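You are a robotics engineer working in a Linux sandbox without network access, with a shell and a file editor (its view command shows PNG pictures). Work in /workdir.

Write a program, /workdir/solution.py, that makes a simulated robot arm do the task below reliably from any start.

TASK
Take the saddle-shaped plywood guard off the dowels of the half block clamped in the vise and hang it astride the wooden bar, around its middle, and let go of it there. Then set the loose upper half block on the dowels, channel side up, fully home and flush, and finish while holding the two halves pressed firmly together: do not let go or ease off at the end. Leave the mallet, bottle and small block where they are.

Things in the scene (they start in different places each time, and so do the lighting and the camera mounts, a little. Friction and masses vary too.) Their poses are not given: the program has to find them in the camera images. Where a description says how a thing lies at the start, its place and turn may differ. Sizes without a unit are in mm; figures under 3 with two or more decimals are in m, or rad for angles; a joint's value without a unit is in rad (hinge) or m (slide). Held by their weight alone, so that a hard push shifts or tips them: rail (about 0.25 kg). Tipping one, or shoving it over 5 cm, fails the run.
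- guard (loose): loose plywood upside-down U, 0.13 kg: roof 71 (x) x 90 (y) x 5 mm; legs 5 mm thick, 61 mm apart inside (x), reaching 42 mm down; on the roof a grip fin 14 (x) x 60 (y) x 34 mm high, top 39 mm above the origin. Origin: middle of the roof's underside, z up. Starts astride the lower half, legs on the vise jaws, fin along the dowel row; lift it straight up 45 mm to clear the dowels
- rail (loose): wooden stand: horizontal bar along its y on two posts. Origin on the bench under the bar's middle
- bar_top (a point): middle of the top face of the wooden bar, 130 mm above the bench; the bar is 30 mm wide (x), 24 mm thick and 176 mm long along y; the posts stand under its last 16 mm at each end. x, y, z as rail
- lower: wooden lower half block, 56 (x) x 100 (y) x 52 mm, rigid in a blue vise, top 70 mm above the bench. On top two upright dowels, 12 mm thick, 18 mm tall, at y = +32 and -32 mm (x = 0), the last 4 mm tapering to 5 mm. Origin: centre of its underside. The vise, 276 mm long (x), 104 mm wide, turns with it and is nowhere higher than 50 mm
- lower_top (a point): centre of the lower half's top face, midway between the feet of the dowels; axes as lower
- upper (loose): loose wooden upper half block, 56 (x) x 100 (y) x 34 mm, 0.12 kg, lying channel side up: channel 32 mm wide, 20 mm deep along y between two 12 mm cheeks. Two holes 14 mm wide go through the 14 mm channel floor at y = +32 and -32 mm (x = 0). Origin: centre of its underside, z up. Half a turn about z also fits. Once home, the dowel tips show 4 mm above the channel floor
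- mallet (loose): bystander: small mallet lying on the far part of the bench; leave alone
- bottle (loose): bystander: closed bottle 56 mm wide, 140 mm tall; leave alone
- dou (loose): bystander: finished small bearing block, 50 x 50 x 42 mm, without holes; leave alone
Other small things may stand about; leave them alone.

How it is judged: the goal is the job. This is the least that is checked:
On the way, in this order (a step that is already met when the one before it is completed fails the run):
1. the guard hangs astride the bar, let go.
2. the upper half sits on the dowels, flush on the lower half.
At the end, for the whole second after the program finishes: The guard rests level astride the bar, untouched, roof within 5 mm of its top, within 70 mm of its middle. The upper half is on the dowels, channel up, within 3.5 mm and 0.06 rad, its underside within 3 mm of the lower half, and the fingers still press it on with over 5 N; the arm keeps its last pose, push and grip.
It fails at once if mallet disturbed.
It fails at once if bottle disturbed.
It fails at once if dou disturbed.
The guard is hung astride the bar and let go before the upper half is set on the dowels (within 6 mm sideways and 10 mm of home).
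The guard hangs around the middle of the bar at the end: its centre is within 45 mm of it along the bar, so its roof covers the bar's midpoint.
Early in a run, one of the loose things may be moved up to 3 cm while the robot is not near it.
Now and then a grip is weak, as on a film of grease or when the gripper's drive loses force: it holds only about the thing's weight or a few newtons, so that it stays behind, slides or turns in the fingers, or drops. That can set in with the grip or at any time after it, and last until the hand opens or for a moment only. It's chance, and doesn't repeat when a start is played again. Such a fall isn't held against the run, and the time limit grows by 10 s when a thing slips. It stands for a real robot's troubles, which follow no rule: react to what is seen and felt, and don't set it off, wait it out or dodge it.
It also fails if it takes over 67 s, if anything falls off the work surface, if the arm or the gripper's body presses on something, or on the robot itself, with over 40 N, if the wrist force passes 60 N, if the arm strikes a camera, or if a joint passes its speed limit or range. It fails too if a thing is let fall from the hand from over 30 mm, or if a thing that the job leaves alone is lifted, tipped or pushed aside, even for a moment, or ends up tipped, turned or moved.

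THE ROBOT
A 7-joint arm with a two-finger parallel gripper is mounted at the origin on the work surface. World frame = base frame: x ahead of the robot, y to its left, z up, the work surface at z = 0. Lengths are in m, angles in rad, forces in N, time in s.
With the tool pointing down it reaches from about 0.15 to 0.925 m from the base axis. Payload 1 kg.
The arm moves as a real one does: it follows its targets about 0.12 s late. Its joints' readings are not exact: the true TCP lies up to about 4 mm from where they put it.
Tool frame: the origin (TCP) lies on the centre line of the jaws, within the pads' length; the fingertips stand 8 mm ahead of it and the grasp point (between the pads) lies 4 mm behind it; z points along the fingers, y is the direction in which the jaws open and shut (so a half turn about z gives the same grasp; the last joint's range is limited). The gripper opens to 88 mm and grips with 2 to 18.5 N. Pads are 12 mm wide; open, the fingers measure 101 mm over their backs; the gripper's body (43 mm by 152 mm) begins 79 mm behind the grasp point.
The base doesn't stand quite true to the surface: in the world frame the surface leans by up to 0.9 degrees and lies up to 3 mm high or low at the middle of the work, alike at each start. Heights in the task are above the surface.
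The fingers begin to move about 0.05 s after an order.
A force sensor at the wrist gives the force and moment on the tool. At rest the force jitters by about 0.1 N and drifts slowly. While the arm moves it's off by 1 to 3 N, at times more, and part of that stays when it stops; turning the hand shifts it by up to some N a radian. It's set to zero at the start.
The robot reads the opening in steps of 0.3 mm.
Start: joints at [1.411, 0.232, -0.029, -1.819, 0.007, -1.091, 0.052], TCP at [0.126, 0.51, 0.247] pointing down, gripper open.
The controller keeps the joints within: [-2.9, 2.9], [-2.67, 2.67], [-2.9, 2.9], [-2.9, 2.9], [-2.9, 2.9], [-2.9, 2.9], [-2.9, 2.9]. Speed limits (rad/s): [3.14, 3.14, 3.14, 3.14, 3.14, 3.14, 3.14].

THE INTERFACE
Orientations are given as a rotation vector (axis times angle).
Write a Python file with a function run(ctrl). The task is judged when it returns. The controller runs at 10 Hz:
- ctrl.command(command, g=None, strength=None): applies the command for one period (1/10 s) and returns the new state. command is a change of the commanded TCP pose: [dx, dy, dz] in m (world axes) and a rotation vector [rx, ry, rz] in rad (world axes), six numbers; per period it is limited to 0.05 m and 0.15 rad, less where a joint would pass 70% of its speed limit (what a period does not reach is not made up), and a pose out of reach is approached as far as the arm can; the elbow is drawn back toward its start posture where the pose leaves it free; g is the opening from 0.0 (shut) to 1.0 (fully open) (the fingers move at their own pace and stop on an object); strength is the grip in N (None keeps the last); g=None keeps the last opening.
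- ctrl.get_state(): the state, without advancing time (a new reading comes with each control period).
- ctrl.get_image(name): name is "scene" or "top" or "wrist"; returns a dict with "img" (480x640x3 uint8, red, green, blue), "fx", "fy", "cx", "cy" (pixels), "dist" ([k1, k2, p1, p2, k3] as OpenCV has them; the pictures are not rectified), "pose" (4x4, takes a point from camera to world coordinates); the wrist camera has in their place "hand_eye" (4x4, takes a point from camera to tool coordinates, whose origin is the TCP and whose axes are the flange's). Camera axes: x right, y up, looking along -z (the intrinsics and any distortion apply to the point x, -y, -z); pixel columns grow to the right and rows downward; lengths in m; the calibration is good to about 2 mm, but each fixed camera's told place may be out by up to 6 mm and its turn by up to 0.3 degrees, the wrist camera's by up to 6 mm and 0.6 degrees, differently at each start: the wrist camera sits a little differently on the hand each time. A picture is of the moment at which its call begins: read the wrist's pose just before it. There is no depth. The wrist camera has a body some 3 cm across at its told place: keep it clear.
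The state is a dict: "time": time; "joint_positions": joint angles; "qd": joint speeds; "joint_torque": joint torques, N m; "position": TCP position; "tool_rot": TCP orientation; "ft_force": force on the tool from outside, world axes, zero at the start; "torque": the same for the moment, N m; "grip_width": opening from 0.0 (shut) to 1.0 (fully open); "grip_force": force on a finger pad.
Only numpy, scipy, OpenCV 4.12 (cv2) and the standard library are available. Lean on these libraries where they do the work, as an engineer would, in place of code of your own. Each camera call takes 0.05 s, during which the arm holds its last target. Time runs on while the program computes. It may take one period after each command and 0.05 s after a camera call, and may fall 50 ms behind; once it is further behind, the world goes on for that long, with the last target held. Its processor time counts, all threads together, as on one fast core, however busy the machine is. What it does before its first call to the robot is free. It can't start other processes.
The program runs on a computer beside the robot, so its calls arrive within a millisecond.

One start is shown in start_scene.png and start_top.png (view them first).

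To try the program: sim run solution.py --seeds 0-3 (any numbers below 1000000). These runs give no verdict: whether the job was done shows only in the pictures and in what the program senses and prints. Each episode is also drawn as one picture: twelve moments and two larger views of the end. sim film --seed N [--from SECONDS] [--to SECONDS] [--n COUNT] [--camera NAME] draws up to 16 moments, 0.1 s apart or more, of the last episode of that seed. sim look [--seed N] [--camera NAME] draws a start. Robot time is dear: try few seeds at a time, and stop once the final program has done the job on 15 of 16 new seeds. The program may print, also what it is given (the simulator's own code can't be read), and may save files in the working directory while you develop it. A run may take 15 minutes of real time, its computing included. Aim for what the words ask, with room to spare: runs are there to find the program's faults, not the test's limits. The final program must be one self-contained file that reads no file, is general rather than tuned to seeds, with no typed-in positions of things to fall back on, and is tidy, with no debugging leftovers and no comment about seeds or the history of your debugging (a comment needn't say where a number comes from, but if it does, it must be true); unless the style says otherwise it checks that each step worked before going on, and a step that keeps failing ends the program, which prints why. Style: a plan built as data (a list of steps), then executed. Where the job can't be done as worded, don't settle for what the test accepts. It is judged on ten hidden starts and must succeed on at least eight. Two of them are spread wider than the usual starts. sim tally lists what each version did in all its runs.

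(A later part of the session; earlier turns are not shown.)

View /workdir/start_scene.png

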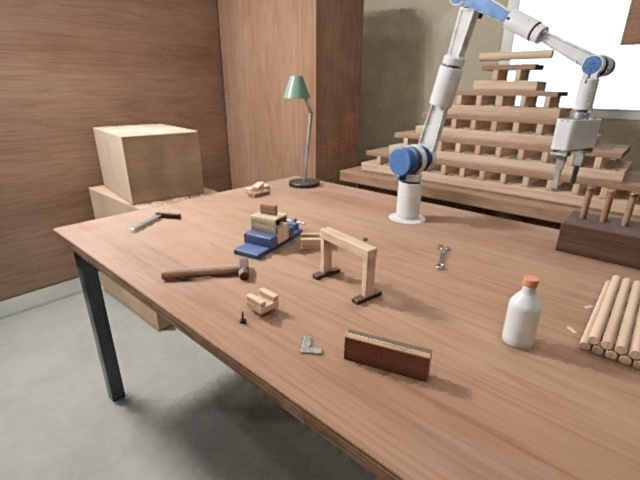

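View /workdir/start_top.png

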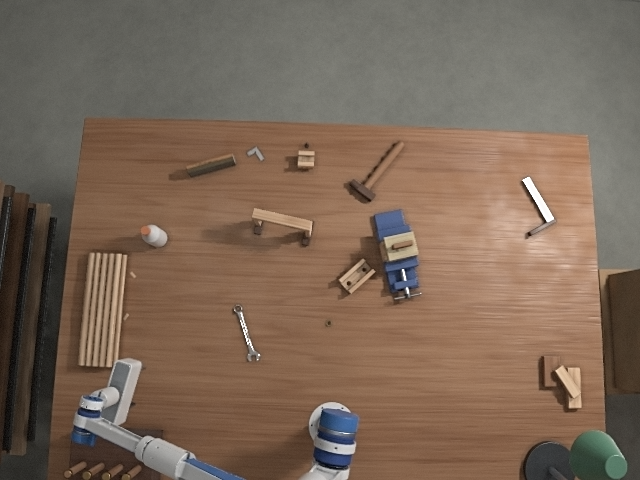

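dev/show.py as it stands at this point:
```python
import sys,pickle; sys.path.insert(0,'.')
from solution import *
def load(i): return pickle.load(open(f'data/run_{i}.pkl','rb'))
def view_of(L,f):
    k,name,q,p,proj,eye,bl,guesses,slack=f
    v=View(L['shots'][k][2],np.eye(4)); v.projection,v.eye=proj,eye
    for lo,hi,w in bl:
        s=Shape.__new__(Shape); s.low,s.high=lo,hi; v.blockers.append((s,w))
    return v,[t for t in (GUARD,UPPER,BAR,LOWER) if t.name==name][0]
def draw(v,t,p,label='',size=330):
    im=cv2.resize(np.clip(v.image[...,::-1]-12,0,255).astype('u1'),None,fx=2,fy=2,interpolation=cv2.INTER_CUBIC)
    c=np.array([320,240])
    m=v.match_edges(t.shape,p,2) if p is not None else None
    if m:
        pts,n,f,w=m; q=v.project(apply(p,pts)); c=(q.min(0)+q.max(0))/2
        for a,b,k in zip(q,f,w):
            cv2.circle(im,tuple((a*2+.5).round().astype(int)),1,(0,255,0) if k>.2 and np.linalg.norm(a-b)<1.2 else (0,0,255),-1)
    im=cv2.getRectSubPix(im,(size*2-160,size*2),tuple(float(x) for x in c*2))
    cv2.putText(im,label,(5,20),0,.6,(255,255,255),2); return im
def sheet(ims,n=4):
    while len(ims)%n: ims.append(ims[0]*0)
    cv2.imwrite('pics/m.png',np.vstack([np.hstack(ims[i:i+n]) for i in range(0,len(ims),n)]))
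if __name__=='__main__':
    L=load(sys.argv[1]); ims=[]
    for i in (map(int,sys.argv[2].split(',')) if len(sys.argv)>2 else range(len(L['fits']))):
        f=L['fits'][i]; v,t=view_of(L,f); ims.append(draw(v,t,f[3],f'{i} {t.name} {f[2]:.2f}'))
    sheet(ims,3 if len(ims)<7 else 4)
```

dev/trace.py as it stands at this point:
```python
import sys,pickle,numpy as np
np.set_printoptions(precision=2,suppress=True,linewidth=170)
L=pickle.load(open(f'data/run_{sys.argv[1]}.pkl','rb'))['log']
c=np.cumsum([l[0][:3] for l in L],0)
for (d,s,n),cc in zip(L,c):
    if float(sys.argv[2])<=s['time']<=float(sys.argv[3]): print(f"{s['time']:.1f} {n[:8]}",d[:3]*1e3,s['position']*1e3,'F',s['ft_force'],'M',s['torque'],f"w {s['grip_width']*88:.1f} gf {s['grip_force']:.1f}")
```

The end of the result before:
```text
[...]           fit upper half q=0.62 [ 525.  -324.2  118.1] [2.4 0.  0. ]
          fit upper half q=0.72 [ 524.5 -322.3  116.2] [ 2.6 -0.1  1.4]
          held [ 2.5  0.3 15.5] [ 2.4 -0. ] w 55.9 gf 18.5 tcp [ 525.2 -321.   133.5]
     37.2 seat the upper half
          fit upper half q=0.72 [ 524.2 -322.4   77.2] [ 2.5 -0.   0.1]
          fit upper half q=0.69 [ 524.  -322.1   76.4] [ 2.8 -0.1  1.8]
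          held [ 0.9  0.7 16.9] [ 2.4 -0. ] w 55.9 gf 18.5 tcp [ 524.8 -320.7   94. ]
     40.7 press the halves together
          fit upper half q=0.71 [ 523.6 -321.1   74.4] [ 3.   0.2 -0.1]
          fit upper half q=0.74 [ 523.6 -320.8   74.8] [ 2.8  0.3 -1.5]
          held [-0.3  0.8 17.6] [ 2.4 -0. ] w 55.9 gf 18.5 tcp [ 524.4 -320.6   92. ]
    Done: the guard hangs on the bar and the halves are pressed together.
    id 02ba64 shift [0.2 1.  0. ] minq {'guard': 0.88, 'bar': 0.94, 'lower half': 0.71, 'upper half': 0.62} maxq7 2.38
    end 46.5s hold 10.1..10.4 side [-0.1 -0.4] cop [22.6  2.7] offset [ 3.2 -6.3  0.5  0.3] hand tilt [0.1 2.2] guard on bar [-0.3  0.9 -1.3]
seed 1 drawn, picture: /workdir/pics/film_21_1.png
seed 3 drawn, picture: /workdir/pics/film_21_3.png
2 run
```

```bash
cd /workdir; python3 dev/show.py 02ba64 11,12,13,17,18,21; python3 dev/trace.py 02ba64 7.5 13.4 | cut -c1-75;  python3 dev/trace.py 02ba64 39 46.5
```

View /workdir/pics/m.png

```text
7.6 calibrat [0. 0. 0.] [ 520.59 -326.99  217.37] F [-0.48 -0.49 -0.25] M [
7.8 grip the [0. 0. 0.] [ 520.5  -327.17  217.39] F [-0.38 -0.64 -0.27] M [
7.9 grip the [ 0.3   0.55 -4.35] [ 520.76 -327.11  216.79] F [-0.52 -0.47  
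8.0 grip the [  0.74   1.36 -10.89] [ 521.34 -326.53  213.19] F [-0.52 -0.8
8.1 grip the [  0.97   1.77 -14.15] [ 522.   -325.4   204.44] F [-0.75 -1.1
8.2 grip the [  0.97   1.77 -14.15] [ 522.62 -323.51  190.58] F [-0.88 -0.0
8.3 grip the [  0.74   1.36 -10.89] [ 523.24 -321.54  176.15] F [-0.05 -0.5
8.4 grip the [ 0.3   0.55 -4.35] [ 523.73 -320.06  164.97] F [-0.17 -0.9   
8.5 grip the [0. 0. 0.] [ 524.12 -319.47  159.58] F [-0.26 -0.58 -0.5 ] M [
8.6 grip the [0. 0. 0.] [ 524.5  -319.67  158.18] F [-0.35 -0.24 -0.4 ] M [
8.7 grip the [0. 0. 0.] [ 524.57 -319.73  157.58] F [-0.42 -0.45 -0.28] M [
8.8 grip the [0. 0. 0.] [ 524.61 -319.72  157.88] F [-0.54 -0.42  0.02] M [
8.9 grip the [0. 0. 0.] [ 524.65 -319.7   158.25] F [-0.29 -0.42 -0.18] M [
9.0 grip the [0. 0. 0.] [ 524.65 -319.67  158.44] F [-0.29 -0.24 -0.42] M [
9.1 grip the [0. 0. 0.] [ 524.63 -319.65  158.53] F [-0.22 -0.42 -0.44] M [
9.2 grip the [0. 0. 0.] [ 524.62 -319.63  158.56] F [-0.33 -0.44 -0.35] M [
9.3 grip the [ 0.    0.   -1.37] [ 524.68 -319.66  158.43] F [-0.43 -0.57 -
9.4 grip the [ 0.    0.01 -3.68] [ 524.76 -319.7   157.28] F [-0.6  -0.39 -
9.5 grip the [ 0.    0.01 -5.32] [ 524.9  -319.77  155.04] F [-0.51 -0.53  
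9.6 grip the [ 0.    0.01 -6.31] [ 524.86 -319.74  150.  ] F [-0.7  -0.37  
9.7 grip the [ 0.    0.01 -6.64] [ 524.7  -319.61  143.31] F [-0.18 -0.87  
9.8 grip the [ 0.    0.01 -6.31] [ 524.59 -319.55  136.37] F [-0.43 -0.78 -
9.9 grip the [ 0.    0.01 -5.32] [ 524.53 -319.52  129.9 ] F [-0.7  -0.97  
10.0 grip the [ 0.    0.01 -3.68] [ 524.49 -319.49  124.48] F [-0.53  0.04 
10.1 grip the [ 0.    0.   -1.37] [ 524.46 -319.47  120.7 ] F [-0.62 -0.43 
10.2 grip the [0. 0. 0.] [ 524.51 -319.5   118.98] F [-0.33 -0.88 -0.24] M 
10.3 grip the [0. 0. 0.] [ 524.61 -319.57  118.45] F [-0.3  -0.63 -0.21] M 
10.4 grip the [0. 0. 0.] [ 524.58 -319.55  117.97] F [-0.65 -0.48 -0.33] M 
10.5 grip the [0. 0. 0.] [ 524.49 -319.48  117.53] F [-0.42 -0.48 -0.09] M 
10.6 grip the [0. 0. 0.] [ 524.5  -319.49  117.71] F [-0.61 -0.38 -0.25] M 
10.7 grip the [0. 0. 0.] [ 524.56 -319.53  118.09] F [-0.22 -0.53 -0.39] M 
10.8 grip the [0. 0. 0.] [ 524.6  -319.55  118.35] F [-0.46 -0.37 -0.17] M 
10.9 grip the [0. 0. 0.] [ 524.61 -319.55  118.48] F [-0.32 -0.53 -0.17] M 
11.0 grip the [0. 0. 0.] [ 524.62 -319.54  118.53] F [-0.46 -0.46 -0.12] M 
11.1 grip the [0. 0. 0.] [ 524.62 -319.55  118.57] F [-0.24 -0.45 -0.21] M 
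11.2 grip the [0. 0. 0.] [ 524.62 -319.55  118.57] F [-0.42 -0.69 -0.18] M 
11.3 grip the [0. 0. 0.] [ 524.53 -319.6   118.65] F [-0.38 -0.46  0.05] M 
11.4 grip the [0. 0. 0.] [ 524.54 -319.6   118.64] F [-0.47 -0.42  0.13] M 
11.6 lift the [0.   0.   1.89] [ 524.49 -319.59  118.7 ] F [-0.76 -0.49 -1.
11.7 lift the [0.   0.   5.05] [ 524.04 -319.04  119.77] F [-0.33 -0.45 -2.
11.8 lift the [0.   0.   7.32] [ 523.05 -318.49  123.7 ] F [-1.01 -0.55 -2.
11.9 lift the [0.   0.   8.68] [ 523.59 -318.91  131.2 ] F [ 0.56 -0.32 -1.
12.0 lift the [0.   0.   9.13] [ 524.22 -319.28  140.24] F [-0.06  0.06 -2.
12.1 lift the [0.   0.   8.68] [ 524.51 -319.46  149.46] F [-0.5  -0.41 -1.
12.2 lift the [0.   0.   7.32] [ 524.65 -319.56  158.17] F [-0.72 -0.87 -1.
12.3 lift the [0.   0.   5.05] [ 524.74 -319.61  165.53] F [-0.69 -0.39 -1.
12.4 lift the [0.   0.   1.89] [ 524.8  -319.65  170.71] F [-0.43 -0.2  -1.
12.5 lift the [0. 0. 0.] [ 524.73 -319.62  173.04] F [-0.35 -0.47 -1.7 ] M 
12.6 lift the [0. 0. 0.] [ 524.61 -319.54  173.41] F [-0.4  -0.41 -1.95] M 
12.7 lift the [0. 0. 0.] [ 524.67 -319.57  173.45] F [-0.36 -0.42 -1.96] M 
12.8 lift the [0. 0. 0.] [ 524.79 -319.64  173.58] F [-0.43 -0.49 -1.93] M 
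12.9 lift the [0. 0. 0.] [ 524.92 -319.71  173.75] F [-0.33 -0.38 -1.99] M 
13.0 lift the [0. 0. 0.] [ 525.03 -319.77  173.91] F [-0.3  -0.39 -1.81] M 
13.1 lift the [0. 0. 0.] [ 525.16 -319.83  174.03] F [-0.44 -0.43 -1.89] M 
13.2 lift the [0. 0. 0.] [ 525.14 -319.83  174.06] F [-0.37 -0.42 -1.81] M 
13.3 locate t [0.   0.   5.41] [ 524.62 -319.53  174.3 ] F [-0.6  -0.63 -1.
39.1 seat the [ 0.    0.   -1.14] [ 525.24 -320.76  111.6 ] F [-0.31 -0.6  -0.58] M [0.03 0.03 0.  ] w 55.9 gf 18.5
39.2 seat the [ 0.    0.   -1.13] [ 525.23 -320.78  110.45] F [-0.05 -0.66 -0.58] M [ 0.01  0.   -0.  ] w 55.9 gf 18.5
39.3 seat the [ 0.    0.   -1.13] [ 525.23 -320.79  109.33] F [-0.2  -0.23 -0.93] M [0.02 0.01 0.01] w 55.9 gf 18.5
39.4 seat the [ 0.    0.   -1.19] [ 525.23 -320.8   108.2 ] F [-0.2  -0.19 -0.83] M [ 0.01  0.   -0.  ] w 55.9 gf 18.5
39.5 seat the [ 0.    0.   -1.17] [ 525.16 -320.72  106.98] F [-0.53 -0.18 -0.96] M [ 0.05  0.01 -0.  ] w 55.9 gf 18.5
39.6 seat the [ 0.   0.  -1.2] [ 525.15 -320.73  105.79] F [-0.35 -0.16 -0.74] M [ 0.04  0.04 -0.  ] w 55.9 gf 18.5
39.7 seat the [ 0.    0.   -1.16] [ 525.06 -320.7   104.65] F [-1.12  0.18  0.59] M [ 0.08  0.14 -0.03] w 55.9 gf 18.5
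39.8 seat the [-0.05  0.05 -0.93] [ 524.82 -320.66  103.36] F [-0.9  -0.2  -0.76] M [ 0.07  0.13 -0.04] w 55.9 gf 18.5
39.9 seat the [-0.    0.   -1.16] [ 524.78 -320.69  102.31] F [-1.38  0.03 -0.65] M [ 0.09  0.16 -0.04] w 55.9 gf 18.5
40.0 seat the [-0.07  0.05 -1.14] [ 524.76 -320.7   101.24] F [-1.1   0.06 -0.43] M [ 0.12  0.18 -0.04] w 55.9 gf 18.5
40.1 seat the [-0.04  0.04 -1.11] [ 524.77 -320.66  100.12] F [-1.23  0.15 -0.67] M [ 0.14  0.2  -0.05] w 55.9 gf 18.5
40.2 seat the [-0.06  0.05 -1.15] [ 524.77 -320.64   99.02] F [-1.58 -0.03 -0.65] M [ 0.11  0.22 -0.05] w 55.9 gf 18.5
40.3 seat the [-0.1   0.05 -1.14] [ 524.77 -320.59   97.9 ] F [-1.61  0.27 -0.4 ] M [ 0.12  0.22 -0.04] w 55.9 gf 18.5
40.4 seat the [-0.11  0.08 -1.1 ] [ 524.77 -320.57   96.8 ] F [-1.63  0.16 -0.68] M [ 0.11  0.23 -0.04] w 55.9 gf 18.5
40.5 seat the [-0.11  0.07 -1.15] [ 524.76 -320.53   95.72] F [-1.36 -0.12 -0.66] M [ 0.11  0.21 -0.05] w 55.9 gf 18.5
40.6 seat the [-0.06  0.03 -1.14] [ 524.75 -320.51   94.64] F [-1.56 -0.42 -0.65] M [ 0.1   0.19 -0.05] w 55.9 gf 18.5
40.7 seat the [-0.08  0.02 -1.14] [ 524.76 -320.71   94.03] F [-2.23  0.21  2.85] M [ 0.27  0.38 -0.05] w 55.9 gf 18.5
41.6 press th [-0.19  0.08 -0.54] [ 524.74 -321.15   92.45] F [-0.26 -1.53  3.92] M [-0.02  0.13 -0.02] w 55.9 gf 18.5
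41.7 press th [ 0.01 -0.04 -0.47] [ 524.69 -321.02   92.1 ] F [-0.01 -1.66  5.59] M [-0.05  0.11 -0.02] w 55.9 gf 18.5
41.8 press th [ 0.03 -0.06 -0.36] [ 524.69 -321.02   92.07] F [-0.26 -1.1   8.15] M [-0.03  0.24 -0.04] w 55.9 gf 18.5
41.9 press th [ 0.02 -0.   -0.19] [ 524.71 -321.02   92.06] F [-0.4  -0.91  8.87] M [-0.01  0.28 -0.05] w 55.9 gf 18.5
42.0 press th [ 0.02 -0.   -0.14] [ 524.74 -321.02   92.02] F [-0.76 -0.91  9.57] M [ 0.01  0.35 -0.06] w 55.9 gf 18.5
42.1 press th [ 0.02 -0.   -0.1 ] [ 524.74 -321.01   92.  ] F [-1.84 -0.86 10.45] M [-0.01  0.29 -0.03] w 55.9 gf 18.5
42.2 press th [-0.12 -0.02 -0.04] [ 524.76 -321.     92.01] F [-2.4  -0.87 10.58] M [ 0.07  0.2  -0.03] w 55.9 gf 18.5
42.3 press th [-0.22 -0.03 -0.03] [ 524.75 -321.     92.  ] F [-2.46 -0.78 10.69] M [ 0.07  0.17 -0.04] w 55.9 gf 18.5
42.4 press th [-0.24 -0.02 -0.02] [ 524.75 -321.01   92.  ] F [-2.32 -1.13 10.42] M [-0.02  0.18 -0.06] w 55.9 gf 18.5
42.5 press th [-0.21 -0.05 -0.04] [ 524.77 -321.     91.99] F [-3.56 -0.79 12.22] M [ 0.05  0.45 -0.12] w 55.9 gf 18.5
42.6 press th [-0.4  -0.02  0.08] [ 524.77 -321.     91.98] F [-3.31 -0.05 13.52] M [ 0.1   0.63 -0.15] w 55.9 gf 18.5
42.7 press th [-0.35  0.07  0.17] [ 524.76 -321.     92.  ] F [-2.12 -0.55 12.84] M [ 0.02  0.64 -0.15] w 55.9 gf 18.5
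42.8 press th [-0.14  0.01  0.12] [ 524.75 -320.99   92.02] F [-1.47 -0.95 11.88] M [-0.05  0.53 -0.14] w 55.9 gf 18.5
42.9 press th [-0.05 -0.02  0.06] [ 524.74 -321.     92.01] F [-1.   -1.11 11.55] M [-0.09  0.45 -0.13] w 55.9 gf 18.5
43.0 press th [ 0.01 -0.01  0.04] [ 524.72 -320.98   92.02] F [ 0.18 -1.63  9.54] M [-0.13  0.15 -0.09] w 55.9 gf 18.5
43.1 press th [ 0.05 -0.06 -0.1 ] [ 524.64 -320.93   92.03] F [ 1.39 -1.37  7.31] M [-0.12 -0.12  0.01] w 55.9 gf 18.5
43.2 press th [ 0.18 -0.07 -0.25] [ 524.64 -320.92   92.01] F [ 0.17 -1.25  8.37] M [-0.05 -0.24  0.02] w 55.9 gf 18.5
43.3 press th [-0.   -0.01 -0.18] [ 524.67 -320.91   92.03] F [-0.55 -0.85  9.3 ] M [ 0.02 -0.16  0.02] w 55.9 gf 18.5
43.4 press th [-0.01 -0.   -0.12] [ 524.66 -320.91   92.03] F [-0.72 -0.53  9.59] M [ 0.04 -0.14  0.02] w 55.9 gf 18.5
43.5 press th [-0.02 -0.   -0.1 ] [ 524.66 -320.91   92.02] F [-1.08 -0.65  9.95] M [ 0.05 -0.08  0.02] w 55.9 gf 18.5
43.6 press th [-0.03 -0.   -0.07] [ 524.67 -320.91   92.02] F [-2.31 -0.53 10.93] M [ 0.02  0.15 -0.03] w 55.9 gf 18.5
43.7 press th [-0.21  0.01 -0.01] [ 524.66 -320.91   91.98] F [-3.74  0.07 14.33] M [ 0.1   0.35 -0.07] w 55.9 gf 18.5
43.8 press th [-0.44  0.09  0.22] [ 524.66 -320.92   91.98] F [-2.57 -0.43 13.68] M [ 0.05  0.51 -0.08] w 55.9 gf 18.5
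43.9 press th [-0.23  0.02  0.18] [ 524.66 -320.92   92.01] F [-1.28 -0.88 12.35] M [-0.07  0.51 -0.1 ] w 55.9 gf 18.5
44.0 press th [-0.02 -0.01  0.09] [ 524.64 -320.9    92.03] F [-0.82 -1.16 11.84] M [-0.11  0.44 -0.09] w 55.9 gf 18.5
44.1 press th [ 0.02 -0.    0.06] [ 524.64 -320.9    92.03] F [-0.33 -1.63 11.15] M [-0.18  0.31 -0.08] w 55.9 gf 18.5
44.2 press th [ 0.03 -0.04  0.01] [ 524.63 -320.91   92.05] F [ 0.97 -1.74  8.3 ] M [-0.2  -0.02 -0.03] w 55.9 gf 18.5
44.3 press th [ 0.13 -0.1  -0.18] [ 524.54 -320.83   92.03] F [ 1.24 -1.6   7.86] M [-0.17 -0.13  0.02] w 55.9 gf 18.5
44.4 press th [ 0.16 -0.09 -0.21] [ 524.55 -320.82   92.01] F [-0.15 -1.04  9.2 ] M [-0.04 -0.22  0.04] w 55.9 gf 18.5
44.5 press th [-0.01 -0.   -0.12] [ 524.56 -320.81   92.02] F [-0.84 -0.81 10.16] M [ 0.01 -0.16  0.03] w 55.9 gf 18.5
44.6 press th [-0.02 -0.   -0.06] [ 524.57 -320.81   92.03] F [-0.66 -0.48 10.11] M [ 0.01 -0.17  0.04] w 55.9 gf 18.5
44.7 press th [-0.02  0.   -0.06] [ 524.56 -320.81   92.02] F [-1.52 -0.6  10.69] M [ 0.06 -0.02  0.03] w 55.9 gf 18.5
44.8 press th [-0.09  0.   -0.02] [ 524.57 -320.81   92.  ] F [-3.06 -0.23 13.57] M [ 0.09  0.25 -0.02] w 55.9 gf 18.5
44.9 press th [-0.33  0.05  0.17] [ 524.55 -320.82   91.98] F [-2.86 -0.27 13.96] M [ 0.06  0.43 -0.06] w 55.9 gf 18.5
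45.0 press th [-0.28  0.04  0.2 ] [ 524.55 -320.81   91.99] F [-1.45 -0.65 12.94] M [-0.07  0.5  -0.09] w 55.9 gf 18.5
45.1 press th [-0.04  0.01  0.13] [ 524.55 -320.81   92.01] F [-0.91 -1.1  12.01] M [-0.12  0.43 -0.06] w 55.9 gf 18.5
45.2 press th [ 0.02 -0.    0.07] [ 524.54 -320.81   92.01] F [-0.78 -1.21 11.63] M [-0.13  0.37 -0.08] w 55.9 gf 18.5
45.3 press th [ 0.02 -0.    0.05] [ 524.53 -320.81   92.02] F [ 0.85 -1.39 10.13] M [-0.13  0.03 -0.  ] w 55.9 gf 18.5
45.4 press th [ 0.11 -0.05 -0.05] [ 524.44 -320.7    92.01] F [ 1.17 -1.84  7.98] M [-0.2  -0.14  0.02] w 55.9 gf 18.5
45.5 press th [ 0.15 -0.11 -0.2 ] [ 524.42 -320.65   92.01] F [-0.14 -1.57  8.67] M [-0.11 -0.27  0.01] w 55.9 gf 18.5
46.3 press th [0. 0. 0.] [ 524.44 -320.65   92.04] F [-0.37 -0.99  9.2 ] M [-0.05 -0.23  0.01] w 55.9 gf 18.5
46.4 press th [0. 0. 0.] [ 524.44 -320.64   92.04] F [-0.33 -1.12  9.23] M [-0.06 -0.23  0.02] w 55.9 gf 18.5
46.5 press th [0. 0. 0.] [ 524.45 -320.65   92.05] F [-0.37 -1.27  9.24] M [-0.05 -0.23  0.02] w 55.9 gf 18.5
```

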